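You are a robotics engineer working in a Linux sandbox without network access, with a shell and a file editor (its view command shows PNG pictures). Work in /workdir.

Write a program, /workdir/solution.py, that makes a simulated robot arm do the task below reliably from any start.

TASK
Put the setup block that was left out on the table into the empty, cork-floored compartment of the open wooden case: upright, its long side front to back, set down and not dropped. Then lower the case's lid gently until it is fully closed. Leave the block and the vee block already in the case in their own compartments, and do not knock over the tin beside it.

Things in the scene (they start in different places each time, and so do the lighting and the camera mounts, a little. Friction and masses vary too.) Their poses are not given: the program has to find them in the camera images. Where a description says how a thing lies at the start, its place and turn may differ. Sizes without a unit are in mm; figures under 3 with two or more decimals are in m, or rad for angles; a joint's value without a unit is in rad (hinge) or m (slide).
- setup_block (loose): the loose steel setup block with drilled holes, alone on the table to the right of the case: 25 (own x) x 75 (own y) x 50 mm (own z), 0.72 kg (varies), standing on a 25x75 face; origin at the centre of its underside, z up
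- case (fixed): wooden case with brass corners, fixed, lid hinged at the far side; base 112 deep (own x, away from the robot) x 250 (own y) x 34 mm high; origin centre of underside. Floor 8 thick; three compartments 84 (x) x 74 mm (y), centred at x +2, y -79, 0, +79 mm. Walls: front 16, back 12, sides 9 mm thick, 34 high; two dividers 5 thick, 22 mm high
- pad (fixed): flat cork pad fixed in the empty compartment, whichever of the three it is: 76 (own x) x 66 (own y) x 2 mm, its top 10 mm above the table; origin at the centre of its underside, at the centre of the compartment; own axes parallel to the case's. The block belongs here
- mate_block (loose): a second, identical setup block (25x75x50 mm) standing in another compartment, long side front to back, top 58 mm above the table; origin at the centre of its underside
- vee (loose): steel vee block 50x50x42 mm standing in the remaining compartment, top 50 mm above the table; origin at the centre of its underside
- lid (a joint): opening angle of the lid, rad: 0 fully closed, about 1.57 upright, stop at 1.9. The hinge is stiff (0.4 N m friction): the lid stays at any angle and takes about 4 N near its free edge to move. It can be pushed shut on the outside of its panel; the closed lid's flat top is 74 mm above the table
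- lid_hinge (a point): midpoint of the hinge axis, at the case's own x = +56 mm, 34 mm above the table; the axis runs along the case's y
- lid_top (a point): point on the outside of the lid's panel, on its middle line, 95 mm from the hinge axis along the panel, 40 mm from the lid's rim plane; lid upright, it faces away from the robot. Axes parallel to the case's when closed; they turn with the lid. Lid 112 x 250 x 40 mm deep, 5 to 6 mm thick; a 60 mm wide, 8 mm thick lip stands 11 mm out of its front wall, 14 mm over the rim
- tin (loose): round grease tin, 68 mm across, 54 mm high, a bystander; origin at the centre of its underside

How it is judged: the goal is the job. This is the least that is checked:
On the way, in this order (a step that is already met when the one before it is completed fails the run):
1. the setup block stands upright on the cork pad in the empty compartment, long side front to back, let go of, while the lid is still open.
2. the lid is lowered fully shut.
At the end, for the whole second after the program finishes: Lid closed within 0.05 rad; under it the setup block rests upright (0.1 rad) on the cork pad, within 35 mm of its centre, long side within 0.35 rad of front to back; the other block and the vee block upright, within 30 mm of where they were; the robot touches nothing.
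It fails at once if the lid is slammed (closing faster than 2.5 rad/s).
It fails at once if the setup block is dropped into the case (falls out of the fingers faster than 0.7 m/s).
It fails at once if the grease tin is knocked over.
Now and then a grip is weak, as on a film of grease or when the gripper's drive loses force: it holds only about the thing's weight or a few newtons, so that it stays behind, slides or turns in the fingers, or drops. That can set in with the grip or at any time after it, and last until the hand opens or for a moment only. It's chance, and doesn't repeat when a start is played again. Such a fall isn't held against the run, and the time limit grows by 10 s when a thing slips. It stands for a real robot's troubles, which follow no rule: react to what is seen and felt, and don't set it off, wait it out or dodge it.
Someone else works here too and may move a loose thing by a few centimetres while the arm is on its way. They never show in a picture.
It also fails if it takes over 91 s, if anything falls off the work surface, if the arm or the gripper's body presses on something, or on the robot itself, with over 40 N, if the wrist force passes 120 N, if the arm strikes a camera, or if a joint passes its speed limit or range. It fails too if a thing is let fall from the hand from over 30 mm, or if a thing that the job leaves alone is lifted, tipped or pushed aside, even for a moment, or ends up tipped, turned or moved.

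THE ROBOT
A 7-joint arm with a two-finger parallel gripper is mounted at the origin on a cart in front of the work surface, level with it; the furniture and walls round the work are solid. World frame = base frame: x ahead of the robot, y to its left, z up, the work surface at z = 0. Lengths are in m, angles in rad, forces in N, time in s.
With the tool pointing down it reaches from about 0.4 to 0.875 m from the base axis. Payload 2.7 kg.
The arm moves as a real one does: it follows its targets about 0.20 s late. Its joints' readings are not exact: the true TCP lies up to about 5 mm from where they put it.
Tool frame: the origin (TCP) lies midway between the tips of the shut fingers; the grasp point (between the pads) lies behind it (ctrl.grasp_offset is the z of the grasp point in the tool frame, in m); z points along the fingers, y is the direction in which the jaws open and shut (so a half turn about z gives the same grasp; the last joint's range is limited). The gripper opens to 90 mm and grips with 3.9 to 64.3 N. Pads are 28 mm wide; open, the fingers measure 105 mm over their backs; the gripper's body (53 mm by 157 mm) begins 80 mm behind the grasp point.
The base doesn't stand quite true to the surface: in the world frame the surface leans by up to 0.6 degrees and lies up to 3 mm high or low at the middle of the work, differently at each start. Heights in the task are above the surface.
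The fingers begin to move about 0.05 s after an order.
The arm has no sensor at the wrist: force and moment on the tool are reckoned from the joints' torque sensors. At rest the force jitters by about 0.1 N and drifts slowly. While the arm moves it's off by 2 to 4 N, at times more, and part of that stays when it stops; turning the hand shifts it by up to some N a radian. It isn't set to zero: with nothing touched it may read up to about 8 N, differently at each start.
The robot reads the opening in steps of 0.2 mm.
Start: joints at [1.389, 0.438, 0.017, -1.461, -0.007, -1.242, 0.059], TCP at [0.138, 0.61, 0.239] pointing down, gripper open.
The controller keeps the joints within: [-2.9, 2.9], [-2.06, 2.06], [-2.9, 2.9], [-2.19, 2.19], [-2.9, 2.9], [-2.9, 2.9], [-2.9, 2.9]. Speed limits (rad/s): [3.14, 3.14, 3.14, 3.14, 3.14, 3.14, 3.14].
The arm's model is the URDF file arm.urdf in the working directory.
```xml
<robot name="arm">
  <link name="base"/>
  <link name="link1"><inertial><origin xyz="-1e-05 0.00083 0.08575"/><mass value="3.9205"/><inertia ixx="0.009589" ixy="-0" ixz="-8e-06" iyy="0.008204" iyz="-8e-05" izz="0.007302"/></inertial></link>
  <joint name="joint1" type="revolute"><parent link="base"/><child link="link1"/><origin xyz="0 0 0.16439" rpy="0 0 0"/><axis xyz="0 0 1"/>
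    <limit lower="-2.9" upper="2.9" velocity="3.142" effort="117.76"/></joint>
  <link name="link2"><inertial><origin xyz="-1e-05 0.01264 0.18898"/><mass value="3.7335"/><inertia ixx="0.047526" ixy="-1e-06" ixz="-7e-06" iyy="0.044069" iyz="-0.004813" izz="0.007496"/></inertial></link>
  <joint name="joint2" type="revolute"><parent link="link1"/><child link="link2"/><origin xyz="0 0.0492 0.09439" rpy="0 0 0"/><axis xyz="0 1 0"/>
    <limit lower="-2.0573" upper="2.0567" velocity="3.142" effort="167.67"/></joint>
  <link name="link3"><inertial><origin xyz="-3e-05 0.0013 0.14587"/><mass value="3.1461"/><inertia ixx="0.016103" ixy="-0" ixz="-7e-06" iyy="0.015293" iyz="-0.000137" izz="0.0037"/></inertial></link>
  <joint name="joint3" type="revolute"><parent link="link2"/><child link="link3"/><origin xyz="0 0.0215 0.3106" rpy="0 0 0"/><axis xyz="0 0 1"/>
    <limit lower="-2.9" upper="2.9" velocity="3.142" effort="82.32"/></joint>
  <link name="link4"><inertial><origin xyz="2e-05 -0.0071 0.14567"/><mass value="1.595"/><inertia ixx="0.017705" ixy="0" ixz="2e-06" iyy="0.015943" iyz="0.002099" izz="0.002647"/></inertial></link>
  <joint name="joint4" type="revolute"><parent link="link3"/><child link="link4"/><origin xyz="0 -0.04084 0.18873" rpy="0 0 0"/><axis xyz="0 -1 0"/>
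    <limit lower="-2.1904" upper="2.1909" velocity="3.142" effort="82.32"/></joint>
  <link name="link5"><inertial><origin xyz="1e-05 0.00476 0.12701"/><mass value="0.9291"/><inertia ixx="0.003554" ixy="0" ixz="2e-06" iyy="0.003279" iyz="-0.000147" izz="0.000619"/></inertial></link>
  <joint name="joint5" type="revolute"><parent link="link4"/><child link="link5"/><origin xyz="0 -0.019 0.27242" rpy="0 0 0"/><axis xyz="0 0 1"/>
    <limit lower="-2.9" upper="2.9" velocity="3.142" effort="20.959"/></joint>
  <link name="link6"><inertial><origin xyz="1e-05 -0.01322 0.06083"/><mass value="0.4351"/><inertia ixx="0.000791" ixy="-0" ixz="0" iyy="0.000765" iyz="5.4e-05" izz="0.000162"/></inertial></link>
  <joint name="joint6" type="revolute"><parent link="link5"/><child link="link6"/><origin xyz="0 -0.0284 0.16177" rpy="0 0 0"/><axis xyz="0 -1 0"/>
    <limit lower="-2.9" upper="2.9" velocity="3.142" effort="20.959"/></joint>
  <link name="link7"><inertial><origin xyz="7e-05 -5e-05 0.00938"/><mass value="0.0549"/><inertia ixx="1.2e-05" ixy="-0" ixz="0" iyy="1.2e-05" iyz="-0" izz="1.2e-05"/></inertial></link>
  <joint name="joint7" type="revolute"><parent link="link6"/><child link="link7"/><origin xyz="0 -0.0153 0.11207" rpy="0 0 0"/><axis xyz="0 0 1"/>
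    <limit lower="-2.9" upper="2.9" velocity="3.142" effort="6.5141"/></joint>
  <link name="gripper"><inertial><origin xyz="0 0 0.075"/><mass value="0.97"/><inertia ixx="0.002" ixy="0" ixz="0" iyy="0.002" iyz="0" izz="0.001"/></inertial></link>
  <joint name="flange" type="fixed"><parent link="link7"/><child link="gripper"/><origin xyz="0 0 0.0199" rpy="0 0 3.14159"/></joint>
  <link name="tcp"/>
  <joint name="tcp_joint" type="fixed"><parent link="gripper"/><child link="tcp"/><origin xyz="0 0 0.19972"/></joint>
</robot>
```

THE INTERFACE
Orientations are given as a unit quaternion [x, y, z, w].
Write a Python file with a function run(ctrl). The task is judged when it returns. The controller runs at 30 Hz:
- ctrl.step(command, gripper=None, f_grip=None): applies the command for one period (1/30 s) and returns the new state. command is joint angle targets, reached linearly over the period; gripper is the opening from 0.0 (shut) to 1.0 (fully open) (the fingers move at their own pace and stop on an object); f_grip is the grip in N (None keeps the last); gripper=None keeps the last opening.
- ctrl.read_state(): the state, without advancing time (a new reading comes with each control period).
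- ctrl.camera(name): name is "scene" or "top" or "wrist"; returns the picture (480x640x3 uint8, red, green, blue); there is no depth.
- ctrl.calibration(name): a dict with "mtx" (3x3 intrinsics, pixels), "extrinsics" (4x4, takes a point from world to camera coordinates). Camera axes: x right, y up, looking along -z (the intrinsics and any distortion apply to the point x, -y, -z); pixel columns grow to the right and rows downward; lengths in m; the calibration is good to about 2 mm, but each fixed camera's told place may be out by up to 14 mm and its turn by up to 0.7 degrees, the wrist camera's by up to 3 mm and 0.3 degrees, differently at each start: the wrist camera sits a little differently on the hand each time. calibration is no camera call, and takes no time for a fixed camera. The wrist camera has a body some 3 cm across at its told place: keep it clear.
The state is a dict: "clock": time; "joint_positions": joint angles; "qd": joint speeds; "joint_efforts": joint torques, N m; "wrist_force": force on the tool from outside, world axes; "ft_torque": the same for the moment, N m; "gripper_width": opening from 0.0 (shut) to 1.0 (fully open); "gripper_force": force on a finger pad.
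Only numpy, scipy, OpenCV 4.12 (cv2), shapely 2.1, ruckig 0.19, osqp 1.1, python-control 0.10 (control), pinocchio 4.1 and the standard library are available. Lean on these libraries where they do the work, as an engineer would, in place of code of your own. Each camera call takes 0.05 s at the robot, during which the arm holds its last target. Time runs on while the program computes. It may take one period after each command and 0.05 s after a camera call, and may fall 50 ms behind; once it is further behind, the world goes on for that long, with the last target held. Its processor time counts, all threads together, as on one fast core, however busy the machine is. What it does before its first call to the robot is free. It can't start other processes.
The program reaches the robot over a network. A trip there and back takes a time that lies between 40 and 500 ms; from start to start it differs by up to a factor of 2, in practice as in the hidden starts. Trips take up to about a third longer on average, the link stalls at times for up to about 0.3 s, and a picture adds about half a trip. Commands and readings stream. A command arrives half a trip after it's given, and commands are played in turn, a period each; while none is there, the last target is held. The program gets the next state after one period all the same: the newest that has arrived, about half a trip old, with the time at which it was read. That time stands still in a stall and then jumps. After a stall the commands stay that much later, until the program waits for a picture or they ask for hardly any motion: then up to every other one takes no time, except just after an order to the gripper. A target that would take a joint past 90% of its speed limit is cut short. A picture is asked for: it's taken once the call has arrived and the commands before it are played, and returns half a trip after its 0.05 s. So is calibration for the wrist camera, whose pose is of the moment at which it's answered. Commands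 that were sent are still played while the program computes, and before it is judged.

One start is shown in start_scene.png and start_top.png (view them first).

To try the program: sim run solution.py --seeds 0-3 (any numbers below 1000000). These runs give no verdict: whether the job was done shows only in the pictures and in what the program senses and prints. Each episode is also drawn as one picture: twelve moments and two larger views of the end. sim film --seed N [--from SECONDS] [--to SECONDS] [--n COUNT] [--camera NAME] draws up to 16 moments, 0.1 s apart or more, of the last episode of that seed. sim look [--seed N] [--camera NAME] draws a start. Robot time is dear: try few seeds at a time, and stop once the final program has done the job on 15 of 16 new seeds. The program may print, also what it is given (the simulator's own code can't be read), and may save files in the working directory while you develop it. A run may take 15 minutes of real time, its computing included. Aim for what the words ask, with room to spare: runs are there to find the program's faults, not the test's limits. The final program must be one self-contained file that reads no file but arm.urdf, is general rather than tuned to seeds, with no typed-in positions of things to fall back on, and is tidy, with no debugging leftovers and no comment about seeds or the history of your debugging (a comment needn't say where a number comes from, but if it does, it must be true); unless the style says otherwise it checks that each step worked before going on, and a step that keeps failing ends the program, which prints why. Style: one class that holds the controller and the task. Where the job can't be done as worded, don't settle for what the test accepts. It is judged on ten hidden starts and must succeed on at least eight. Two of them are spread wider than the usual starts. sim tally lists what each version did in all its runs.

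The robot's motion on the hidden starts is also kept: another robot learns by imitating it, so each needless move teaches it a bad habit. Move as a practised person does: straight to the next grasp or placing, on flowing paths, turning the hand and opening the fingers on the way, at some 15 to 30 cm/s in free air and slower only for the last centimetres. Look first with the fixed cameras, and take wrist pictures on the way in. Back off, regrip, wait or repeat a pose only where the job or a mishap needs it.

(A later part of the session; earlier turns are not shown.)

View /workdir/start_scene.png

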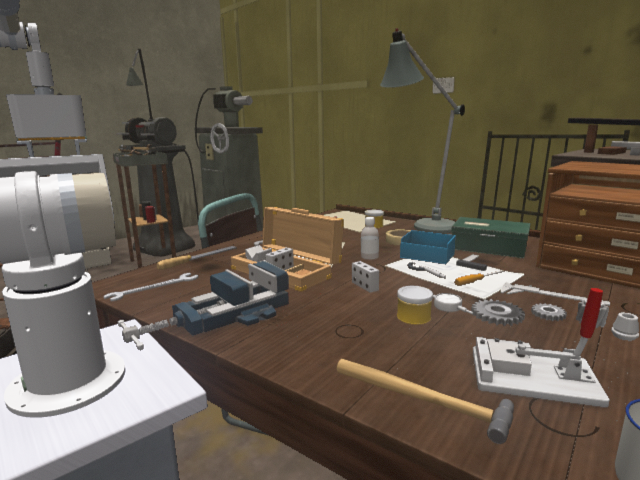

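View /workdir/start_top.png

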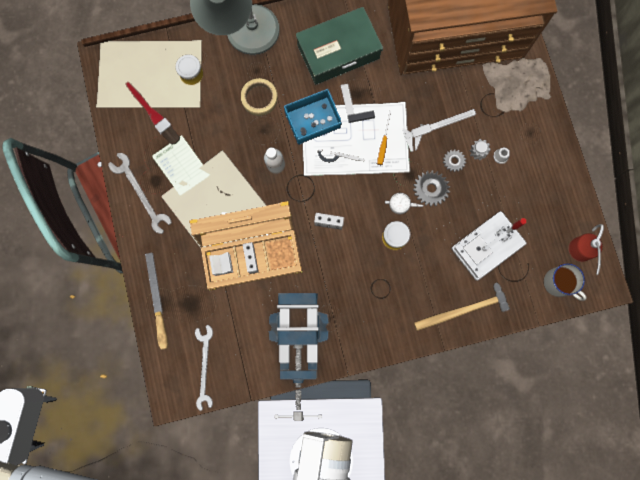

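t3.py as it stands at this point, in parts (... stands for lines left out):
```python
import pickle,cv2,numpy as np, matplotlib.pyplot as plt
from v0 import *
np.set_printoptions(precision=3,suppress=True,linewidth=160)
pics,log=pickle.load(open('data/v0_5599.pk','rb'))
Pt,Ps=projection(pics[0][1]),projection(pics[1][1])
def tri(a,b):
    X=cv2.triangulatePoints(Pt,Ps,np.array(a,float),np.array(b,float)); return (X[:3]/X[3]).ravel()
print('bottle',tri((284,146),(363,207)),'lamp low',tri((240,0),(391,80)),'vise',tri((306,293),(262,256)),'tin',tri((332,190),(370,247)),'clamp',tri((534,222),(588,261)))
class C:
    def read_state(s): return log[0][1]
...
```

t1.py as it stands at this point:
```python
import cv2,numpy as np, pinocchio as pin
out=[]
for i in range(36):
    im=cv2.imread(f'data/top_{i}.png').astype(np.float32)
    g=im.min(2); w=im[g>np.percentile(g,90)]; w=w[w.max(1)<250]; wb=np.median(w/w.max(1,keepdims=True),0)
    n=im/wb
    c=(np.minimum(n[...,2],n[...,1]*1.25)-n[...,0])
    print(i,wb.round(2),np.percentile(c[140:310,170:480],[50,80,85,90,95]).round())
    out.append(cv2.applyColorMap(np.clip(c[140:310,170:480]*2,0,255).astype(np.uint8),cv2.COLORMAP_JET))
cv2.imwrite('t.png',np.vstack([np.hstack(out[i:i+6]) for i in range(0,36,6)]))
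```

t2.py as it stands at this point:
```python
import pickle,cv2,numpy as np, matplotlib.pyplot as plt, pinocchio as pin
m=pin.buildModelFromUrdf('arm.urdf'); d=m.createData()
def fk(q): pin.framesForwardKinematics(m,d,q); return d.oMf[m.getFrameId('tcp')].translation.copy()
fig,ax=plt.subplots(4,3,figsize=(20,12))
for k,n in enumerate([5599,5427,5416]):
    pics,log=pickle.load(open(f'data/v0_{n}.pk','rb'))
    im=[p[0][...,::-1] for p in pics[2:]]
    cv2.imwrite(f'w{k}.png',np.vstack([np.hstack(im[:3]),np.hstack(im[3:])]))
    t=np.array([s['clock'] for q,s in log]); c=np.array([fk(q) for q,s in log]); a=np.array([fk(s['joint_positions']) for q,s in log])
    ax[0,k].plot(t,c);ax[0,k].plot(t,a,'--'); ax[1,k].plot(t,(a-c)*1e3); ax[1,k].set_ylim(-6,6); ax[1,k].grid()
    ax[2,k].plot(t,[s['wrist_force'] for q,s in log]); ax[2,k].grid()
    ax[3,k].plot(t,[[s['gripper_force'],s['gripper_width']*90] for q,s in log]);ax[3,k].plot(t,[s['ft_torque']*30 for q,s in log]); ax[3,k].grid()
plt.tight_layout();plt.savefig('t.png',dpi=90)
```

```bash
cd /workdir; cat > solution.py <<'E'
"""Put the setup block into the empty compartment of its case, then shut the lid.

Frames (m, rad):
  case   origin at the centre of the underside, x towards the hinge, z up
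  block  origin at the centre of the top face, x along the long side, z up
A hand pose is (x, y, z, yaw, pitch) of the TCP; at pitch 0 the fingers point down.
"""
import itertools

import cv2
import numpy as np
import pinocchio as pin
from scipy.ndimage import uniform_filter1d

DT = 1 / 30

# The things
BLOCK_LENGTH, BLOCK_WIDTH, BLOCK_HEIGHT = 0.075, 0.025, 0.050
HOLE_PITCH, HOLE_RADIUS = 0.025, 0.005
CASE_DEPTH, CASE_WIDTH, RIM_Z = 0.112, 0.250, 0.034
INSIDE_FRONT, INSIDE_BACK, INSIDE_SIDE = -0.040, 0.044, 0.116
DIVIDER_Y, DIVIDER_WIDTH, DIVIDER_Z = 0.0395, 0.005, 0.022
SLOT_X, SLOT_YS, PAD_Z = 0.002, (-0.079, 0.0, 0.079), 0.010
HINGE_X, LID_DEPTH, LID_STOP = 0.056, 0.040, 1.9

# The hand
MAX_OPENING, FINGER_HALF_WIDTH, FINGER_LENGTH = 0.090, 0.014, 0.0915
BODY_HALF_SIZE = (0.0265, 0.0785)
ELBOW_RANGE = (-2.17, -0.30)
POINT_DOWN = np.diag([1.0, -1.0, -1.0, 1.0])

# How the job is done
GRIP_FORCE = 45.0
GRASP_DEPTH = 0.035        # fingertips below the block's top
GRASP_OPENING, RELEASE_OPENING = 0.054, 0.040
LOOK_Z, CARRY_Z, OVER_LID_Z = 0.090, 0.120, 0.185
PUSH_RADIUS = 0.092        # from the hinge, along the lid's panel
FAST, MEDIUM, SLOW, CREEP = 0.28, 0.14, 0.05, 0.011
ACCELERATION = 0.7
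TURN_LEVER = 0.14          # path length that a radian of hand turn counts for
TOUCH_FORCE, BUMP_FORCE = 7.0, 25.0
ATTEMPTS = 4


# ---------------------------------------------------------------- geometry

def frame(x=0.0, y=0.0, z=0.0, yaw=0.0, pitch=0.0, roll=0.0):
    pose = np.eye(4)
    pose[:3, :3] = pin.rpy.rpyToMatrix(float(roll), float(pitch), float(yaw))
    pose[:3, 3] = x, y, z
    return pose


def coordinates(pose):
    """The inverse of frame(): x, y, z, yaw, pitch, roll."""
    return np.r_[pose[:3, 3], pin.rpy.matrixToRpy(pose[:3, :3].copy())[::-1]]


def transform(pose, points):
    return np.asarray(points) @ pose[:3, :3].T + pose[:3, 3]


def nearest_turn(angle, reference, period):
    return reference + (angle - reference + period / 2) % period - period / 2


def facing(block, yaw):
    """The block's frame, half turned if that brings its x axis nearer to yaw."""
    ahead = block[:2, 0] @ (np.cos(yaw), np.sin(yaw)) >= 0
    return block if ahead else block @ frame(yaw=np.pi)


def box_corners(xs, ys, zs):
    return np.array(list(itertools.product(xs, ys, zs)))


def lid_point(angle, along, out, y=0.0):
    """A point of the lid in the case frame, `along` from the hinge and `out` from the rim plane."""
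    c, s = np.cos(angle), np.sin(angle)
    return np.array([HINGE_X - along * c + out * s, y, RIM_Z + along * s + out * c])


def trajectory(start, legs):
    """Hand poses, one a period, along legs of (pose, speed, radius of the blend at that pose)."""
    scale = np.array([1, 1, 1, TURN_LEVER, TURN_LEVER])
    corners = np.array([start] + [leg[0] for leg in legs]) * scale
    lengths = np.maximum(np.linalg.norm(np.diff(corners, axis=0), axis=1), 1e-9)
    points, limits = [corners[0]], [0.0]

    def add_curve(control, end, speed):
        begin = points[-1]
        length = np.linalg.norm(control - begin) + np.linalg.norm(end - control)
        if length > 1e-5:
            u = np.linspace(0, 1, int(length / 0.001) + 3)[1:, None]
            points.extend((1 - u) ** 2 * begin + 2 * u * (1 - u) * control + u ** 2 * end)
            limits.extend([speed] * len(u))

    for i, (_, speed, blend) in enumerate(legs):
        corner, last = corners[i + 1], i == len(legs) - 1
        radius = 0.0 if last else min(blend, np.linalg.norm(corner - points[-1]), 0.6 * lengths[i + 1])
        entry = corner + (corners[i] - corner) * radius / lengths[i]
        add_curve((points[-1] + entry) / 2, entry, speed)
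        if not last:
            add_curve(corner, corner + (corners[i + 2] - corner) * radius / lengths[i + 1], speed)
    if len(points) < 3:
        return corners[-1:] / scale

    points, speeds = np.array(points), np.array(limits)
    steps = np.diff(points, axis=0)
    ds = np.linalg.norm(steps, axis=1)
    curvature = np.linalg.norm(np.diff(steps / ds[:, None], axis=0), axis=1) / ds[1:]
    speeds[1:-1] = np.minimum(speeds[1:-1], np.sqrt(ACCELERATION / (curvature + 1e-9)))
    speeds[-1] = 0.0
    for i in range(len(ds)):
        speeds[i + 1] = min(speeds[i + 1], np.sqrt(speeds[i] ** 2 + 2 * ACCELERATION * ds[i]))
    for i in reversed(range(len(ds))):
        speeds[i] = min(speeds[i], np.sqrt(speeds[i + 1] ** 2 + 2 * ACCELERATION * ds[i]))
    times = np.r_[0, np.cumsum(2 * ds / (speeds[:-1] + speeds[1:]))]
    ticks = np.arange(-DT, times[-1] + 3 * DT, DT)
    poses = np.column_stack([np.interp(ticks, times, axis) for axis in points.T])
    return uniform_filter1d(poses, 5, axis=0, mode="nearest") / scale


# ------------------------------------------------------------------ vision

def projection(intrinsics, extrinsics):
    return np.asarray(intrinsics) @ (POINT_DOWN @ extrinsics)[:3]


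def project(camera, points):
    h = np.asarray(points) @ camera[:, :3].T + camera[:, 3]
    return h[..., :2] / h[..., 2:]


def eye_point(camera):
    return -np.linalg.solve(camera[:, :3], camera[:, 3])


def sample(field, pixels):
    """Bilinear values at pixels; NaN outside the picture."""
    grid = pixels.reshape(-1, pixels.shape[-2], 2).astype(np.float32)
    values = cv2.remap(field, grid, None, cv2.INTER_LINEAR, borderValue=np.nan)
    return values.reshape(pixels.shape[:-1])


def plan_view(field, camera, z, origin, size, pixel):
    """The picture laid on the plane at height z; columns run along x and rows along y."""
    to_world = np.array([[pixel, 0, origin[0]], [0, pixel, origin[1]], [0, 0, z], [0, 0, 1]])
    shape = tuple(int(round(s / pixel)) for s in size)
    return cv2.warpPerspective(field, camera @ to_world, shape, flags=cv2.INTER_LINEAR | cv2.WARP_INVERSE_MAP)


def steel_field(image):
    """High on bright, colourless things."""
    return image.min(axis=2).astype(np.float32)


def wood_field(image):
    """High on the upward faces of the case's pale wood."""
    return image.astype(np.float32) @ np.float32([1.0, 1.0, -1.5])


def yellowness(image):
    red, green, blue = cv2.split(image.astype(np.float32))
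    return np.minimum(red, 1.25 * green) - blue


def blank_out(field, camera, corners):
    """Marks the pixels that a convex body hides as unknown."""
    hull = cv2.convexHull(np.round(project(camera, corners)).astype(np.int32))
    field[cv2.fillConvexPoly(np.zeros(field.shape, np.uint8), hull, 1) > 0] = np.nan


def edge(start, end, count):
    """Pairs of close points along an edge; seen from outside, the brighter side is on the left."""
    start, end = np.asarray(start, float), np.asarray(end, float)
    points = start + np.linspace(0.06, 0.94, count)[:, None] * (end - start)
    return np.stack([points, points + 1e-4 * (end - start) / np.linalg.norm(end - start)], axis=1)


def outline(corners, counts):
    return np.concatenate([edge(a, b, n) for a, b, n in zip(corners, np.roll(corners, -1, axis=0), counts)])


def rectangle(x0, x1, y0, y1, z):
    return np.array([[x0, y0, z], [x1, y0, z], [x1, y1, z], [x0, y1, z]])


def block_edges():
    """The outline of the block's top face and of its three holes."""
    x, y = BLOCK_LENGTH / 2, BLOCK_WIDTH / 2
    turn = -np.linspace(0, 2 * np.pi, 14, endpoint=False)[:, None] - [0, 0.02]
    hole = HOLE_RADIUS * np.stack([np.cos(turn), np.sin(turn), 0 * turn], axis=-1)
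    holes = [hole + [k * HOLE_PITCH, 0, 0] for k in (-1, 0, 1)]
    return np.concatenate([outline(rectangle(-x, x, -y, y, 0), (18, 10, 18, 10))] + holes)


def rim_edges(eye):
    """The edges of the case's walls and dividers that stand out when seen from eye (case frame)."""
    x, y = CASE_DEPTH / 2, CASE_WIDTH / 2
    edges = [edge((-x, y, RIM_Z), (-x, -y, RIM_Z), 40),
             edge((-x, -y, RIM_Z), (x, -y, RIM_Z), 16),
             edge((x, y, RIM_Z), (-x, y, RIM_Z), 16)]
    if eye[0] > INSIDE_FRONT + 0.02:
        edges.append(edge((INSIDE_FRONT, -INSIDE_SIDE, RIM_Z), (INSIDE_FRONT, INSIDE_SIDE, RIM_Z), 40))
    for side in (-1, 1):
        faces = [(-side * INSIDE_SIDE, RIM_Z)]
        faces += [(k * DIVIDER_Y + side * DIVIDER_WIDTH / 2, DIVIDER_Z) for k in (-1, 1)]
        for face_y, z in faces:
            if side * (eye[1] - face_y) > 0.025:
                ends = [(INSIDE_BACK, face_y, z), (INSIDE_FRONT, face_y, z)]
                edges.append(edge(*ends[::side], 12))
    return np.concatenate(edges)


def lid_edges(angle):
    """The far edge and the ends of the open lid's uppermost wall."""
    y = CASE_WIDTH / 2
    corners = [lid_point(angle, CASE_DEPTH, out, side * y) for out, side in
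               ((0, -1), (LID_DEPTH, -1), (LID_DEPTH, 1), (0, 1))]
    return outline(np.array(corners), (6, 30, 6, 0))


def edge_pixels(camera, edges):
    """Where edges lie in the picture, and their normals towards the brighter side."""
    pixels = project(camera, edges)
    along = pixels[..., 1, :] - pixels[..., 0, :]
    along /= np.linalg.norm(along, axis=-1, keepdims=True)
    return pixels[..., 0, :], along[..., ::-1] * [1, -1]


def edge_contrast(field, camera, edges, span):
    """How well each of a stack of edge sets matches the picture."""
    pixels, normals = edge_pixels(camera, edges)
    step = sample(field, pixels + span * normals) - sample(field, pixels - span * normals)
    return np.nan_to_num(np.clip(step, -60, 60)).mean(axis=-1)


def fit_edges(field, camera, model, guess, spread, reaches):
    """Fits the parameters of model (parameters -> edges) to the picture, held to guess by spread.

    Returns the parameters and, for each edge point, 1 (found), 0 (not found) or NaN (out of sight).
    """
    guess, spread = np.array(guess, float), np.array(spread, float)
    values = guess.copy()
    for reach in reaches:
        pixels, normals = edge_pixels(camera, model(values))
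        offsets = np.arange(-reach - 1.5, reach + 1.51, 0.5)
        profile = sample(field, pixels[:, None] + offsets[:, None] * normals[:, None])
        in_sight = np.isfinite(profile).all(axis=1)
        slope = np.nan_to_num(profile[:, 4:] - profile[:, :-4])
        rows, peak = np.arange(len(slope)), slope[:, 1:-1].argmax(axis=1) + 1
        before, at, after = (slope[rows, peak + k] for k in (-1, 0, 1))
        shift = np.clip((before - after) / np.minimum(before - 2 * at + after, -1e-6) / 2, -1, 1)
        found = pixels + (offsets[peak + 2] + shift / 2)[:, None] * normals
        usable = in_sight & (at > 15)

        def misfit(parameters):
            return ((project(camera, model(parameters)[:, 0]) - found) * normals).sum(axis=1)

        error = misfit(values)
        jacobian = np.column_stack([misfit(values + d) - error for d in 1e-5 * np.eye(len(values))]) / 1e-5
        change = np.zeros(len(values))
        for _ in range(4):
            weight = usable / (1 + ((error + jacobian @ change) / (0.25 * reach)) ** 2)
            change = -np.linalg.solve(jacobian.T * weight @ jacobian + np.diag(spread ** -2),
                                      jacobian.T @ (weight * error) + (values - guess) / spread ** 2)
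        values += change
    return values, np.where(in_sight, usable & (np.abs(misfit(values)) < 1.0), np.nan)


def share_found(support):
    return np.nansum(support) / max(np.isfinite(support).sum(), 0.5 * len(support))


def find_case_from_above(image, camera):
    """The case's frame and the lid's angle, or None."""
    origin, pixel = np.array([0.25, -0.55]), 0.0025
    view = plan_view(yellowness(image), camera, RIM_Z, origin, (0.75, 1.2), pixel)
    wood_level = np.sort(view, axis=None)[-int(0.6 * CASE_DEPTH * CASE_WIDTH / pixel ** 2)]
    mask = cv2.morphologyEx((view > 0.68 * wood_level).astype(np.uint8), cv2.MORPH_CLOSE, np.ones((3, 3)))
    contours = cv2.findContours(mask, cv2.RETR_EXTERNAL, cv2.CHAIN_APPROX_NONE)[0]
    border = max(contours, key=cv2.contourArea)[:, 0] * pixel + origin
    yaw = nearest_turn(np.radians(cv2.minAreaRect(border.astype(np.float32))[2]), 0.0, np.pi / 2)
    axes = frame(yaw=yaw)[:2, :2]
    depth, across = (border @ axes).T
    front = across[depth < depth.min() + 0.6 * CASE_DEPTH]
    x, y = axes @ (depth.min() + CASE_DEPTH / 2, (front.min() + front.max()) / 2)

    field = wood_field(image)
    rim = rim_edges((0, 0, 1))[:72]
    (x, y, yaw), support = fit_edges(field, camera, lambda p: transform(frame(p[0], p[1], 0, p[2]), rim),
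                                     (x, y, yaw), (0.02, 0.02, 0.2), (4, 2, 2))
    case = frame(x, y, 0, yaw)
    angles = np.arange(1.2, LID_STOP + 0.05, 0.01)
    contrast = edge_contrast(field, camera, transform(case, [lid_edges(a) for a in angles]), 0.7)
    return (case, angles[contrast.argmax()]) if share_found(support) > 0.5 else None


def find_empty_slot(image, camera, case):
    """The y of the one compartment that shows no steel, or None."""
    field = yellowness(image)
    patch = box_corners(np.linspace(-0.022, 0.022, 9), np.linspace(-0.022, 0.022, 15), [0.045])
    patches = sample(field, project(camera, transform(case, [patch + (SLOT_X, y, 0) for y in SLOT_YS])))
    steel = (patches < 0.5 * np.percentile(patches, 85)).mean(axis=1)
    least, second = np.sort(steel)[:2]
    return SLOT_YS[steel.argmin()] if second - least > 0.15 else None


def find_push_place(image, camera, case, lid_angle):
    """The y on the lid, near its middle, that has the fewest small, bright things behind it."""
    origin, pixel = np.array([0.0, -0.25]), 0.004
    view = plan_view(steel_field(image), camera @ case, CARRY_Z, origin, (0.35, 0.5), pixel)
    things = cv2.morphologyEx(view, cv2.MORPH_TOPHAT, cv2.getStructuringElement(cv2.MORPH_ELLIPSE, (19, 19))) > 50
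    edge_x = lid_point(lid_angle, CASE_DEPTH, LID_DEPTH)[0]
    things[:, :int(edge_x / pixel) + 1] = False
    crowding = cv2.GaussianBlur(things.astype(np.float32), (0, 0), 0.025 / pixel)
    ys = np.linspace(-0.08, 0.08, 17)
    behind = np.column_stack([np.full_like(ys, edge_x + 2 * FINGER_HALF_WIDTH), ys])
    return ys[np.argmin(sample(crowding, (behind - origin) / pixel) + 0.2 * np.abs(ys))]


def find_block_from_above(image, camera, case):
    """The frame of the block that stands on the table to the right of the case, or None."""
    origin, pixel, half = np.array([-0.30, -0.80]), 0.0025, 18
    size = (0.65, -origin[1] - CASE_WIDTH / 2 + 0.03)
    view = plan_view(steel_field(image), camera @ case, BLOCK_HEIGHT, origin, size, pixel)
    x, y = np.meshgrid(*2 * [np.arange(-half, half + 1) * pixel])
    matches = []
    for yaw in np.arange(0, np.pi, np.pi / 24):
        along, across = np.abs(x * np.cos(yaw) + y * np.sin(yaw)), np.abs(y * np.cos(yaw) - x * np.sin(yaw))
        inside = np.minimum.reduce([BLOCK_LENGTH / 2 - along, BLOCK_WIDTH / 2 - across,
                                    np.hypot(np.minimum(along, abs(along - HOLE_PITCH)), across) - HOLE_RADIUS])
        template = np.clip(inside / pixel + 0.5, 0, 1).astype(np.float32)
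        _, score, _, place = cv2.minMaxLoc(cv2.matchTemplate(view, template, cv2.TM_CCOEFF_NORMED))
        matches.append((score, *(origin + (np.array(place) + half) * pixel), yaw))
    score, x, y, yaw = max(matches)
    return case @ frame(x, y, BLOCK_HEIGHT, yaw) if score > 0.7 else None


def find_holes(field, camera):
    """Dark, round spots on bright steel, each placed along its ray by its apparent size."""
    known = np.nan_to_num(field).astype(np.uint8)
    around = cv2.morphologyEx(known, cv2.MORPH_CLOSE, np.ones((37, 37)))
    mask = ((known < 0.68 * around) & (around > 110)).astype(np.uint8)
    to_ray = np.linalg.inv(camera[:, :3])
    holes = []
    for contour in cv2.findContours(mask, cv2.RETR_LIST, cv2.CHAIN_APPROX_NONE)[0]:
        area = cv2.contourArea(contour)
        if not 40 < area < 1000:
            continue
        centre, axes, _ = cv2.fitEllipse(contour)
        if min(axes) > 0.5 * max(axes) and abs(area / (np.pi / 4 * np.prod(axes)) - 1) < 0.06:
            depth = 2 * HOLE_RADIUS / (np.linalg.norm(to_ray[:, 0]) * (max(axes) + 1))
            holes.append(eye_point(camera) + depth * to_ray @ (*centre, 1))
    return holes


def find_blocks(field, camera, near, radius):
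    """The frames of the setup blocks whose top face shows within radius of a point, nearest first."""
    edges, eye = block_edges(), eye_point(camera)
    holes = [h for h in find_holes(field, camera) if np.linalg.norm(h - near) < radius + 2 * HOLE_PITCH]
    fits = []
    for middle, other in itertools.permutations(holes, 2):
        if not 0.6 * HOLE_PITCH < np.linalg.norm(other - middle) < 1.5 * HOLE_PITCH:
            continue
        if any(share > 0.9 and np.linalg.norm(block[:3, 3] - middle) < 2 * HOLE_PITCH for share, block in fits):
            continue
        level = eye + (other - eye) * (middle[2] - eye[2]) / (other[2] - eye[2])
        for along in (level - middle, other - middle):
            guess = (*middle, np.arctan2(along[1], along[0]), -np.arctan2(along[2], np.hypot(*along[:2])), 0)
            pose, support = fit_edges(field, camera, lambda p: transform(frame(*p), edges), guess,
                                      (0.02, 0.02, 0.02, 0.3, 0.5, 0.1), (6, 4, 2, 2))
            fits.append((min(share_found(support), 1.2 * share_found(support[:56])), frame(*pose)))
            if fits[-1][0] > 0.9:
                break
    blocks = []
    for share, block in sorted(fits, key=lambda fit: -fit[0]):
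        distinct = all(np.linalg.norm(block[:3, 3] - b[:3, 3]) > 1.2 * HOLE_PITCH for b in blocks)
        if share > 0.7 and distinct and np.linalg.norm(block[:3, 3] - near) < radius:
            blocks.append(block)
    return sorted(blocks, key=lambda block: np.linalg.norm(block[:3, 3] - near))


def refine_case(field, camera, case):
    """The case's frame from a wrist picture, given one that is right to a few centimetres, or None."""
    rim = rim_edges(transform(np.linalg.inv(case), eye_point(camera)))
    shifts = box_corners(*2 * [np.arange(-0.048, 0.049, 0.003)], [0])
    contrast = edge_contrast(field, camera, transform(case, rim[::2]) + shifts[:, None, None], 3.5)
    guess = coordinates(case)[:4] + (*shifts[contrast.argmax()], 0)
    pose, support = fit_edges(field, camera, lambda p: transform(frame(*p), rim), guess,
                              (0.01, 0.01, 0.005, 0.05), (6, 4, 2, 2))
    front_seen = np.nansum(support[:40]) >= 10
    return frame(*pose) if front_seen and share_found(support) > 0.55 else None


def shut_lid_angle(field, camera, case):
    """The angle of a lid that is nearly shut, from the outline of its panel, or None."""
    def panel(angle):
        corners = [lid_point(angle, along, LID_DEPTH, side * CASE_WIDTH / 2) for along, side in
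                   ((CASE_DEPTH, -1), (0, -1), (0, 1), (CASE_DEPTH, 1))]
        return outline(np.array(corners), (20, 30, 20, 30))

    angles = np.arange(0, 0.8, 0.02)
    guess = angles[edge_contrast(field, camera, transform(case, [panel(a) for a in angles]), 3).argmax()]
    (angle, *_), support = fit_edges(field, camera, lambda p: transform(case @ frame(*p[1:]), panel(p[0])),
                                     (guess, 0, 0, 0, 0), (0.2, 0.002, 0.002, 0.001, 0.01), (6, 4, 2, 2))
    return angle if share_found(support) > 0.5 else None


# ---------------------------------------------------------------- the task

class StowBlock:
    """Holds the controller and does the job. A step returns None, or a text saying what went wrong."""

    def __init__(self, ctrl):
        self.ctrl = ctrl
        self.model = pin.buildModelFromUrdf("arm.urdf")
        self.data = self.model.createData()
        self.tcp_id = self.model.getFrameId("tcp")
        self.state = ctrl.read_state()
        self.joints = np.array(self.state["joint_positions"])
        self.pose = coordinates(self.tool_frame(self.joints) @ POINT_DOWN)[:5]
        self.opening = MAX_OPENING
        self.forces = [np.array(self.state["wrist_force"])]
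        wrist = ctrl.calibration("wrist")
        self.wrist_intrinsics = wrist["mtx"]
        self.tool_to_camera = wrist["extrinsics"] @ self.tool_frame(self.joints)
        self.case = self.block = self.table_place = None
        self.lid_angle = self.slot_y = self.push_y = None
        self.case_seen_close = False

    # ---- arm

    def tool_frame(self, joints=None):
        """The tool frame for the given joint angles, or for the measured ones."""
        joints = self.state["joint_positions"] if joints is None else joints
        pin.framesForwardKinematics(self.model, self.data, np.asarray(joints))
        return self.data.oMf[self.tcp_id].homogeneous.copy()

    def hand_pose(self, tool):
        pose = coordinates(tool @ POINT_DOWN)[:5]
        pose[3] = nearest_turn(pose[3], self.pose[3], 2 * np.pi)
        return pose

    def solve_joints(self, pose):
        """Inverse kinematics with joint 3 held; at the ends of the reach the hand's tilt gives way."""
        goal, joints = frame(*pose) @ POINT_DOWN, self.joints.copy()
        weights = np.array([1, 1, 1, 0.05, 0.05, 0.05])
        for _ in range(3):
            tool = self.tool_frame(joints)
            error = weights * np.r_[goal[:3, 3] - tool[:3, 3], pin.log3(goal[:3, :3] @ tool[:3, :3].T)]
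            jacobian = weights[:, None] * pin.computeFrameJacobian(
                self.model, self.data, joints, self.tcp_id, pin.LOCAL_WORLD_ALIGNED)
            jacobian[:, 2] = 0
            change = np.linalg.lstsq(jacobian, error, rcond=1e-4)[0]
            elbow = np.clip(joints[3] + change[3], *ELBOW_RANGE) - joints[3]
            if abs(elbow - change[3]) > 1e-9:
                error -= jacobian[:, 3] * elbow
                jacobian[:, 3] = 0
                change = np.linalg.lstsq(jacobian, error, rcond=1e-4)[0]
                change[3] = elbow
            joints += change
        return np.clip(joints, self.model.lowerPositionLimit + 0.02, self.model.upperPositionLimit - 0.02)

    def step(self, pose=None):
        if pose is not None:
            self.pose, self.joints = np.array(pose), self.solve_joints(pose)
        self.state = self.ctrl.step(self.joints, gripper=self.opening / MAX_OPENING, f_grip=GRIP_FORCE)
        self.forces.append(np.array(self.state["wrist_force"]))

    def hold(self, seconds, until=lambda: False):
        for _ in range(round(seconds / DT)):
            if until():
                return True
            self.step()
        return until()

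    def force_change(self):
        """The force on the hand, less its slowly wandering level."""
        return np.mean(self.forces[-2:], axis=0) - np.median(self.forces[-45:], axis=0)

    def finger_gap(self):
        return self.state["gripper_width"] * MAX_OPENING

    def holding(self):
        return abs(self.finger_gap() - BLOCK_WIDTH) < 0.003

    def move(self, legs, carrying=False, touch_below=None, on_the_way=None):
        """Follows a path. Returns what cut it short: "lost", "bump", "touch" (under touch_below) or None."""
        poses = list(trajectory(self.pose, legs))
        if touch_below is not None:
            poses += poses[-1:] * 15
        for pose in poses:
            self.step(pose)
            if on_the_way:
                on_the_way()
            if carrying and not self.holding():
                return "lost"
            force = self.force_change()
            if touch_below is not None and self.tool_frame()[2, 3] < touch_below and force[2] > TOUCH_FORCE:
                self.ease_off()
                return "touch"
            if np.linalg.norm(force) > BUMP_FORCE:
                self.ease_off()
                return "bump"
        return None

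    def ease_off(self):
        """Takes the target, which runs ahead of the arm, back to where the arm is."""
        start, here = self.pose, self.hand_pose(self.tool_frame())
        count = int(np.linalg.norm((here - start)[:3]) / (FAST * DT)) + 1
        for share in np.arange(1, count + 1) / count:
            self.step(start + share * (here - start))

    def in_case(self, x, y, z, pitch=0.0):
        """The hand pose at a point of the case frame, lined up with the case."""
        return self.hand_pose(self.case @ frame(x, y, z, pitch=pitch) @ POINT_DOWN)

    def case_coordinates(self, point):
        return transform(np.linalg.inv(self.case), point[:3])

    def at_height(self, pose, z):
        return np.r_[pose[:2], z, pose[3:]]

    def turning_through(self, vias, goal):
        """Legs through vias of (position, speed, blend) that spread the hand's turn to goal along the way."""
        points = np.array([self.pose[:3]] + [via[0] for via in vias] + [goal[:3]])
        travel = np.cumsum(np.linalg.norm(np.diff(points[:, :2], axis=0), axis=1) + 1e-6)
        return [(np.r_[point, self.pose[3:] + share * (goal[3:] - self.pose[3:])], speed, blend)
                for (point, speed, blend), share in zip(vias, travel / travel[-1])]

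    # ---- looking

    def wrist_picture(self, field_of, settle=0.0):
        """A picture, the camera that took it, and its field with the gripper's body blanked out."""
        self.hold(settle)
        image = self.ctrl.camera("wrist")
        self.state = self.ctrl.read_state()
        camera = projection(self.wrist_intrinsics, self.tool_to_camera @ np.linalg.inv(self.tool_frame()))
        return image, camera, self.without_body(field_of(image), camera)

    def without_body(self, field, camera):
        x, y = BODY_HALF_SIZE
        body = box_corners((-x, x + 0.001), (-y, y), (-FINGER_LENGTH, -FINGER_LENGTH - 0.04))
        blank_out(field, camera, transform(self.tool_frame(), body))
        return field

    def look_for_block(self, near, radius, settle=0.0):
        """Updates the loose block's frame from a wrist picture; tells whether it was seen."""
        _, camera, field = self.wrist_picture(steel_field, settle)
        blocks = [b for b in find_blocks(field, camera, near, radius) if not self.is_mate(b)]
        if blocks:
            self.block = facing(blocks[0], self.pose[3])
        return bool(blocks)

    def is_mate(self, block):
        x, y, z = self.case_coordinates(block[:3, 3])
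        return abs(x) < 0.04 and abs(y) < INSIDE_SIDE and abs(y - self.slot_y) > 0.05 and z < 0.07

    def block_is_seated(self):
        x, y, z, yaw, pitch, roll = coordinates(np.linalg.inv(self.case) @ self.block)
        return (abs(x - SLOT_X) < 0.010 and abs(y - self.slot_y) < 0.022 and abs(z - PAD_Z - BLOCK_HEIGHT) < 0.007
                and abs(nearest_turn(yaw, 0.0, np.pi)) < 0.25 and abs(pitch) < 0.09 and abs(roll) < 0.2)

    # ---- steps

    def survey(self):
        image = self.ctrl.camera("top")
        calibration = self.ctrl.calibration("top")
        camera = projection(calibration["mtx"], calibration["extrinsics"])
        found = find_case_from_above(image, camera)
        if found is None:
            return "the case is not in the top picture"
        self.case, self.lid_angle = found
        self.slot_y = find_empty_slot(image, camera, self.case)
        if self.slot_y is None:
            return "no compartment looks empty"
        self.push_y = find_push_place(image, camera, self.case, self.lid_angle)
        self.block = find_block_from_above(image, camera, self.case)
        return "the block is not in the top picture" if self.block is None else None

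    def approach_block(self):
        """From the start, over the case, to just above the block."""
        self.block = facing(self.block, coordinates(self.case)[3] + 0.2)
        goal = self.at_height(self.hand_pose(self.block @ frame(x=-0.015) @ POINT_DOWN), LOOK_Z)
        halfway = (self.pose[:2] + goal[:2]) / 2
        halfway *= max(1.0, 0.47 / np.linalg.norm(halfway))
        halfway_y, goal_y = (self.case_coordinates(np.r_[p, 0])[1] for p in (halfway, goal[:2]))
        past_lid = np.clip((halfway_y + CASE_WIDTH / 2 + 0.05) / (halfway_y - goal_y), 0.1, 0.95)
        vias = [(np.r_[halfway, OVER_LID_Z + 0.035], FAST, 0.25),
                (np.r_[halfway + past_lid * (goal[:2] - halfway), OVER_LID_Z + 0.015], FAST, 0.08)]
        self.opening = GRASP_OPENING
        if self.move(self.turning_through(vias, goal) + [(goal, FAST, 0)]):
            return "the hand bumped into something on its way to the block"
        return None

    def locate_block(self):
        """Finds the block under the hand, from higher up if need be."""
        near = self.block[:3, 3]
        if self.look_for_block(near, 0.10, settle=0.15):
            return None
        self.opening = MAX_OPENING if self.pose[2] > CARRY_Z else self.opening
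        self.move([(self.at_height(self.pose, OVER_LID_Z), FAST, 0)])
        return None if self.look_for_block(near, 0.22, settle=0.2) else "the block is not to be seen standing"

    def pick(self):
        grasp = self.hand_pose(self.block @ frame(z=-GRASP_DEPTH) @ POINT_DOWN)
        if abs(grasp[4]) < 0.08:
            grasp[4] = 0.0
        above = self.hand_pose(frame(*grasp) @ frame(z=GRASP_DEPTH + 0.018) @ POINT_DOWN)
        self.opening = GRASP_OPENING
        if self.move([(above, FAST, 0.02), (grasp, 0.10, 0)]):
            return "the fingers bumped into something beside the block"
        self.hold(0.13)
        self.opening = 0.0
        self.hold(1.5, until=lambda: self.state["gripper_force"] > 2.0 or self.finger_gap() < 0.015)
        if not self.holding():
            return "the fingers did not close on the block"
        return None

    def carry(self):
        """Up, round the end of the lid, and to above the empty compartment."""
        lid_front = min(HINGE_X + 0.015, lid_point(self.lid_angle, CASE_DEPTH, 0)[0])
        x = min(-0.008, lid_front - BLOCK_LENGTH / 2 - 0.035)
        goal = self.in_case(x, self.slot_y, CARRY_Z)
        vias = [(np.r_[self.pose[:2], CARRY_Z + 0.005], 0.2, 0.045)]
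        start_x, start_y, _ = self.case_coordinates(self.pose)
        corner_y = -CASE_WIDTH / 2 - 0.06
        if start_x > x and start_y < corner_y - 0.02:
            vias.append((self.in_case(x, corner_y, CARRY_Z + 0.005)[:3], FAST, 0.06))
        outcome = self.move(self.turning_through(vias, goal) + [(goal, FAST, 0)], carrying=True)
        return outcome and f"the carry was cut short ({outcome})"

    def sight_slot(self):
        """Measures the block in the fingers and the case under it in one picture."""
        image, camera, field = self.wrist_picture(steel_field, settle=0.2)
        tool = self.tool_frame()
        blocks = find_blocks(field, camera, transform(tool, (0, 0, -GRASP_DEPTH / 2)), 0.05)
        if not blocks or not self.holding():
            return "the block is no longer in the fingers"
        self.block = facing(blocks[0], self.pose[3])
        field = self.without_body(wood_field(image), camera)
        x, y = BLOCK_LENGTH / 2 + 0.002, BLOCK_WIDTH / 2 + 0.002
        blank_out(field, camera, transform(self.block, box_corners((-x, x), (-y, y), (0, -BLOCK_HEIGHT))))
        x, y = FINGER_HALF_WIDTH + 0.002, BLOCK_WIDTH / 2 + 0.012
        blank_out(field, camera, transform(tool, box_corners((-x, x), (-y, y), (0, -FINGER_LENGTH))))
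        case = refine_case(field, camera, self.case)
        if case is None:
            return "the case is not to be seen under the hand"
        self.case = case
        return None

    def set_down(self):
        """Lowers the block onto the pad, lets go, and checks how it stands."""
        seat = self.case @ frame(SLOT_X, self.slot_y, PAD_Z + BLOCK_HEIGHT)
        grip = np.linalg.inv(self.block) @ self.tool_frame()
        goal = self.hand_pose(seat @ grip)
        goal[:3] = seat[:3, 3] - frame(0, 0, 0, *goal[3:])[:3, :3] @ (POINT_DOWN @ np.linalg.inv(grip))[:3, 3]
        z = goal[2]
        outcome = self.move([(self.at_height(goal, z + 0.062), MEDIUM, 0.02),
                             (self.at_height(goal, z + 0.045), MEDIUM, 0),
                             (self.at_height(goal, z + 0.004), SLOW, 0),
                             (self.at_height(goal, z - 0.007), CREEP, 0)], carrying=True, touch_below=z + 0.045)
        if outcome == "lost":
            return "the block slid out of the fingers over the compartment"
        if outcome != "touch" or abs(self.pose[2] - z) > 0.005:
            if not (self.look_for_block(seat[:3, 3], 0.06, settle=0.2) and self.block_is_seated()):
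                return "the block did not come down on the pad"
        self.opening = RELEASE_OPENING
        if not (self.look_for_block(seat[:3, 3], 0.06, settle=0.2) and self.block_is_seated()):
            return "the block does not stand on the pad"
        if not self.hold(1.0, until=lambda: self.finger_gap() > BLOCK_WIDTH + 0.008):
            return "the fingers did not open"
        return None

    def shut_lid(self):
        """Reaches over the lid, draws it down along its arc with shut fingers, and lifts away."""
        y = self.push_y

        def pushing(angle):
            x, _, z = lid_point(angle, PUSH_RADIUS, LID_DEPTH)
            return self.in_case(x + FINGER_HALF_WIDTH, y, z)

        def shut_fingers_when_clear():
            if self.case_coordinates(self.tool_frame()[:3, 3])[2] > PAD_Z + BLOCK_HEIGHT + 0.008:
                self.opening = 0.0

        edge_x, _, edge_z = lid_point(self.lid_angle, CASE_DEPTH, LID_DEPTH)
        behind = max(edge_x, HINGE_X) + FINGER_HALF_WIDTH + 0.016
        legs = [(self.at_height(self.pose, OVER_LID_Z + 0.005), FAST, 0.075),
                (self.in_case(behind, y, OVER_LID_Z), FAST, 0.04),
                (self.in_case(behind, y, edge_z - 0.020), MEDIUM, 0.012)]
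        legs += [(pushing(angle), 0.11, 0.01) for angle in np.linspace(min(self.lid_angle, np.pi / 2), 0.25, 10)]
        shut = pushing(0.0)
        legs += [(pushing(0.06), SLOW, 0.003), (self.at_height(shut, shut[2] - 0.010), CREEP, 0)]
        outcome = self.move(legs, touch_below=shut[2] + 0.02, on_the_way=shut_fingers_when_clear)
        gap = self.pose[2] - shut[2]
        self.move([(self.at_height(self.pose, self.pose[2] + 0.09), FAST, 0)])
        _, camera, field = self.wrist_picture(wood_field, settle=0.2)
        angle = shut_lid_angle(field, camera, self.case)
        print("lid", outcome, gap, angle)
        return None

    def run(self):
        for step in (self.survey, self.approach_block, self.locate_block, self.pick, self.carry,
                     self.sight_slot, self.set_down, self.shut_lid):
            problem = step()
            if problem:
                print("Stopped:", problem)
                return


def run(ctrl):
    StowBlock(ctrl).run()
E
cat > t4.py <<'E'
import pickle,time,solution as S
from solution import *
np.set_printoptions(precision=4,suppress=True,linewidth=160)
def draw(im,cam,e,c=(255,0,0)):
    for p in project(cam,e[:,0]): cv2.circle(im,tuple(np.round(p*8).astype(int)),6,c,-1,cv2.LINE_AA,3)
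pics,log=pickle.load(open('data/v0_5599.pk','rb'))
cam=projection(pics[0][1]['mtx'],pics[0][1]['extrinsics']); out=[]
for i in range(36):
    im=cv2.imread(f'data/top_{i}.png')[...,::-1].copy(); t=time.process_time()
    case,a=find_case_from_above(im,cam); s=find_empty_slot(im,cam,case); y=find_push_place(im,cam,case,a); b=find_block_from_above(im,cam,case)
    print(i,coordinates(case)[[0,1,3]],round(a,2),s,round(y,2),coordinates(b)[[0,1,3]],round(time.process_time()-t,2))
    draw(im,cam,transform(case,lid_edges(a)));draw(im,cam,transform(case,rim_edges((0,0,1))[:72]),(0,0,255)); draw(im,cam,transform(b,block_edges()[:56:4]))
    for p in ([lid_point(a,.112,.04)[0]+.03,y,.12],[0,s,.01]): cv2.circle(im,tuple(project(cam,transform(case,p)).astype(int)),5,(0,255,0),-1)
    out.append(im[120:300,160:480,::-1])
cv2.imwrite('t.png',np.vstack([np.hstack(out[i:i+6]) for i in range(0,36,6)]))
for n in [5599,5427,5416]:
    pics,log=pickle.load(open(f'data/v0_{n}.pk','rb'))
    cams=[projection(p[1]['mtx'],p[1]['extrinsics']) for p in pics]
    case,a=find_case_from_above(pics[0][0],cams[0]); print(n,coordinates(case),a)
    for k in (2,7):
        t=time.process_time();c=refine_case(wood_field(pics[k][0]),cams[k],case); print(' case',k,c is not None and coordinates(c),time.process_time()-t)
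    for k in range(2,8):
        t=time.process_time(); f=steel_field(pics[k][0]); f[408:]=np.nan; bs=find_blocks(f,cams[k],eye_point(cams[k])-[0,0,.2],.3); print(' blk',k,[coordinates(b) for b in bs],time.process_time()-t)
E
OMP_NUM_THREADS=1 python t4.py
```

View /workdir/t.png

```text
0 [ 0.5635  0.1919 -0.255 ] 1.67 0.079 -0.07 [ 0.5865 -0.2352  1.9703] 0.1
1 [0.5902 0.1804 0.2341] 1.7 0.0 -0.06 [ 0.5166 -0.287   1.674 ] 0.09
2 [ 0.5491  0.244  -0.1788] 1.73 0.079 0.08 [ 0.4893 -0.1009  2.4392] 0.08
3 [0.5653 0.1599 0.0475] 1.68 -0.079 -0.06 [ 0.5354 -0.1068  2.9273] 0.08
4 [ 0.5576  0.2029 -0.1907] 1.69 0.0 -0.07 [ 0.6469 -0.0995  0.5947] 0.08
5 [ 0.5368  0.2475 -0.0936] 1.73 0.079 0.08 [ 0.481  -0.1867  1.6081] 0.08
6 [ 0.5509  0.2387 -0.0875] 1.68 0.079 0.08 [ 0.4844 -0.1194  0.6979] 0.08
7 [ 0.6268  0.1455 -0.1324] 1.7 -0.079 0.08 [ 0.5535 -0.1777  0.7839] 0.09
8 [0.5952 0.1936 0.1587] 1.63 0.079 0.06 [ 0.4715 -0.2516  1.3368] 0.09
9 [0.5978 0.1375 0.1194] 1.74 0.0 0.08 [ 0.452  -0.2426  1.5593] 0.08
10 [ 0.5831  0.0702 -0.1534] 1.65 0.079 0.05 [ 0.524  -0.2141  0.632 ] 0.1
11 [ 0.5746  0.1569 -0.256 ] 1.66 -0.079 -0.05 [ 0.5314 -0.235   1.3148] 0.1
12 [ 0.5395  0.2764 -0.1906] 1.73 0.0 0.07 [ 0.5236 -0.268   0.4639] 0.09
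13 [ 0.5813  0.208  -0.1081] 1.6 0.0 -0.08 [ 0.5944 -0.1354  2.6408] 0.09
14 [0.4907 0.1797 0.2004] 1.65 0.079 0.08 [ 0.6313 -0.0979  1.7712] 0.1
15 [ 0.5482  0.2564 -0.2232] 1.68 0.079 0.08 [ 0.6094 -0.1292  1.6094] 0.1
16 [ 0.5355  0.0429 -0.0782] 1.65 0.0 0.0 [ 0.5115 -0.2963  0.8381] 0.1
17 [ 0.6282  0.112  -0.0587] 1.75 -0.079 0.08 [ 0.5932 -0.2265  2.5593] 0.11
18 [ 0.6016  0.2176 -0.2048] 1.59 -0.079 -0.08 [ 0.5116 -0.2157  2.1514] 0.1
19 [ 0.5425  0.2378 -0.2026] 1.67 0.0 0.08 [ 0.5306 -0.2548  1.3682] 0.09
20 [0.5515 0.1449 0.0252] 1.69 0.079 -0.04 [ 0.5884 -0.2293  1.2033] 0.09
21 [ 0.5701  0.1447 -0.2381] 1.66 -0.079 -0.02 [ 0.4946 -0.2409  2.1181] 0.12
22 [0.5446 0.1535 0.0574] 1.72 0.079 -0.08 [ 0.5104 -0.1665  1.4973] 0.13
23 [ 0.6315  0.1872 -0.2308] 1.58 -0.079 0.03 [ 0.6151 -0.0683  0.1619] 0.1
24 [ 0.6104  0.0915 -0.0014] 1.72 0.0 -0.02 [ 0.4648 -0.3183  1.3076] 0.13
25 [ 0.5925  0.169  -0.0952] 1.69 0.079 -0.05 [ 0.5367 -0.2577  2.5228] 0.13
26 [0.543  0.1449 0.1044] 1.71 -0.079 -0.06 [ 0.4477 -0.0737  0.7589] 0.14
27 [ 0.5894  0.2678 -0.1094] 1.67 0.0 0.07 [ 0.5983 -0.2462  0.9378] 0.14
28 [ 0.5498  0.2882 -0.2128] 1.69 -0.079 0.08 [ 0.6391 -0.0917  2.0125] 0.13
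29 [ 0.589   0.0787 -0.1268] 1.71 -0.079 0.01 [ 0.4217 -0.1268  2.6221] 0.13
30 [0.5824 0.171  0.0202] 1.6 0.0 -0.08 [ 0.583  -0.109   2.1146] 0.13
31 [ 0.5591  0.1417 -0.0248] 1.69 -0.079 -0.03 [ 0.5135 -0.1823  1.8078] 0.14
32 [ 0.5351  0.1558 -0.0916] 1.74 0.079 -0.05 [ 0.4483 -0.1877  2.1337] 0.14
33 [ 0.5581  0.1982 -0.1233] 1.62 -0.079 -0.08 [ 0.5836 -0.1249  2.3638] 0.14
34 [0.5858 0.1728 0.0963] 1.71 0.079 -0.08 [ 0.5236 -0.1974  2.4525] 0.14
35 [0.5032 0.2195 0.2159] 1.64 0.0 0.07 [ 0.4949 -0.2328  1.5249] 0.14
5599 [ 0.5635  0.1919  0.     -0.255   0.      0.    ] 1.6700000000000004
 case 2 [ 0.555   0.1909 -0.0001 -0.2356  0.      0.    ] 0.04730306599999956
 case 7 [ 0.5546  0.1923 -0.0005 -0.2338  0.      0.    ] 0.04792751200000023
 blk 2 [array([ 0.5558,  0.1902,  0.0526,  2.9033, -0.07  , -0.0349])] 0.03298148300000037
 blk 3 [array([ 0.5825, -0.2344,  0.046 ,  1.9282, -0.0188, -0.0029])] 0.049848757000000354
 blk 4 [array([ 0.5823, -0.2337,  0.0459,  1.9292, -0.0199, -0.0047])] 0.03415399399999952
 blk 5 [array([ 0.5822, -0.2337,  0.0466,  1.9287, -0.0394, -0.0091])] 0.030326952999999435
 blk 6 [array([ 0.5823, -0.2334,  0.0459,  1.9229, -0.0549, -0.0095])] 0.03266417499999985
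 blk 7 [array([ 0.5218,  0.1936,  0.1503,  2.8914, -0.0624, -0.0267])] 0.04262876399999982
5427 [ 0.5485  0.175   0.      0.2167 -0.      0.    ] 1.6900000000000004
 case 2 [ 0.5592  0.156  -0.0046  0.2295 -0.      0.    ] 0.042394809000000144
 case 7 [ 0.5597  0.1573 -0.0047  0.2331 -0.      0.    ] 0.04077570000000019
 blk 2 [array([ 0.5794,  0.079 ,  0.0523, -2.91  , -0.0036, -0.0329])] 0.029681562999999578
 blk 3 [array([ 0.481 , -0.3094,  0.0454,  1.6811, -0.0145,  0.0218])] 0.04754453500000011
 blk 4 [array([ 0.481 , -0.3085,  0.0453,  1.6805, -0.012 , -0.0004])] 0.04469960200000056
 blk 5 [array([ 0.4808, -0.3081,  0.0455,  1.679 , -0.0346, -0.0032])] 0.04564148800000023
 blk 6 [array([ 0.484 , -0.3079,  0.0451,  1.6544, -0.0432, -0.001 ])] 0.04074097399999932
 blk 7 [array([ 0.5046,  0.1765,  0.1498, -2.9257, -0.0489, -0.007 ]), array([ 0.5803,  0.0802,  0.0525, -2.9058, -0.0047,  0.0035])] 0.03890584999999991
5416 [ 0.5436  0.2397  0.     -0.2071  0.      0.    ] 1.7600000000000005
 case 2 [ 0.5299  0.2314 -0.004  -0.2015  0.      0.    ] 0.0372909960000003
 case 7 [ 0.5299  0.2329 -0.0043 -0.1997  0.      0.    ] 0.04132281800000026
 blk 2 [array([ 0.5152,  0.1527,  0.0521,  2.9368, -0.0112, -0.0091])] 0.03073415600000029
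 blk 3 [array([ 0.4753, -0.1222,  0.0438,  2.4605, -0.0013, -0.0121])] 0.028668432999999993
 blk 4 [array([ 0.476 , -0.1223,  0.0456,  2.4616,  0.0157, -0.0046])] 0.028684389000000365
 blk 5 [array([ 0.4757, -0.1217,  0.0443,  2.4607, -0.0001,  0.0001])] 0.044535250000000026
 blk 6 [array([ 0.4758, -0.1215,  0.0441,  2.4515, -0.0059,  0.0122])] 0.04310045799999962
 blk 7 [array([ 0.5046,  0.2404,  0.1439,  2.9305, -0.0536, -0.0059]), array([ 0.5157,  0.1543,  0.0531,  2.9361, -0.0116, -0.0218])] 0.043175182999999784
```

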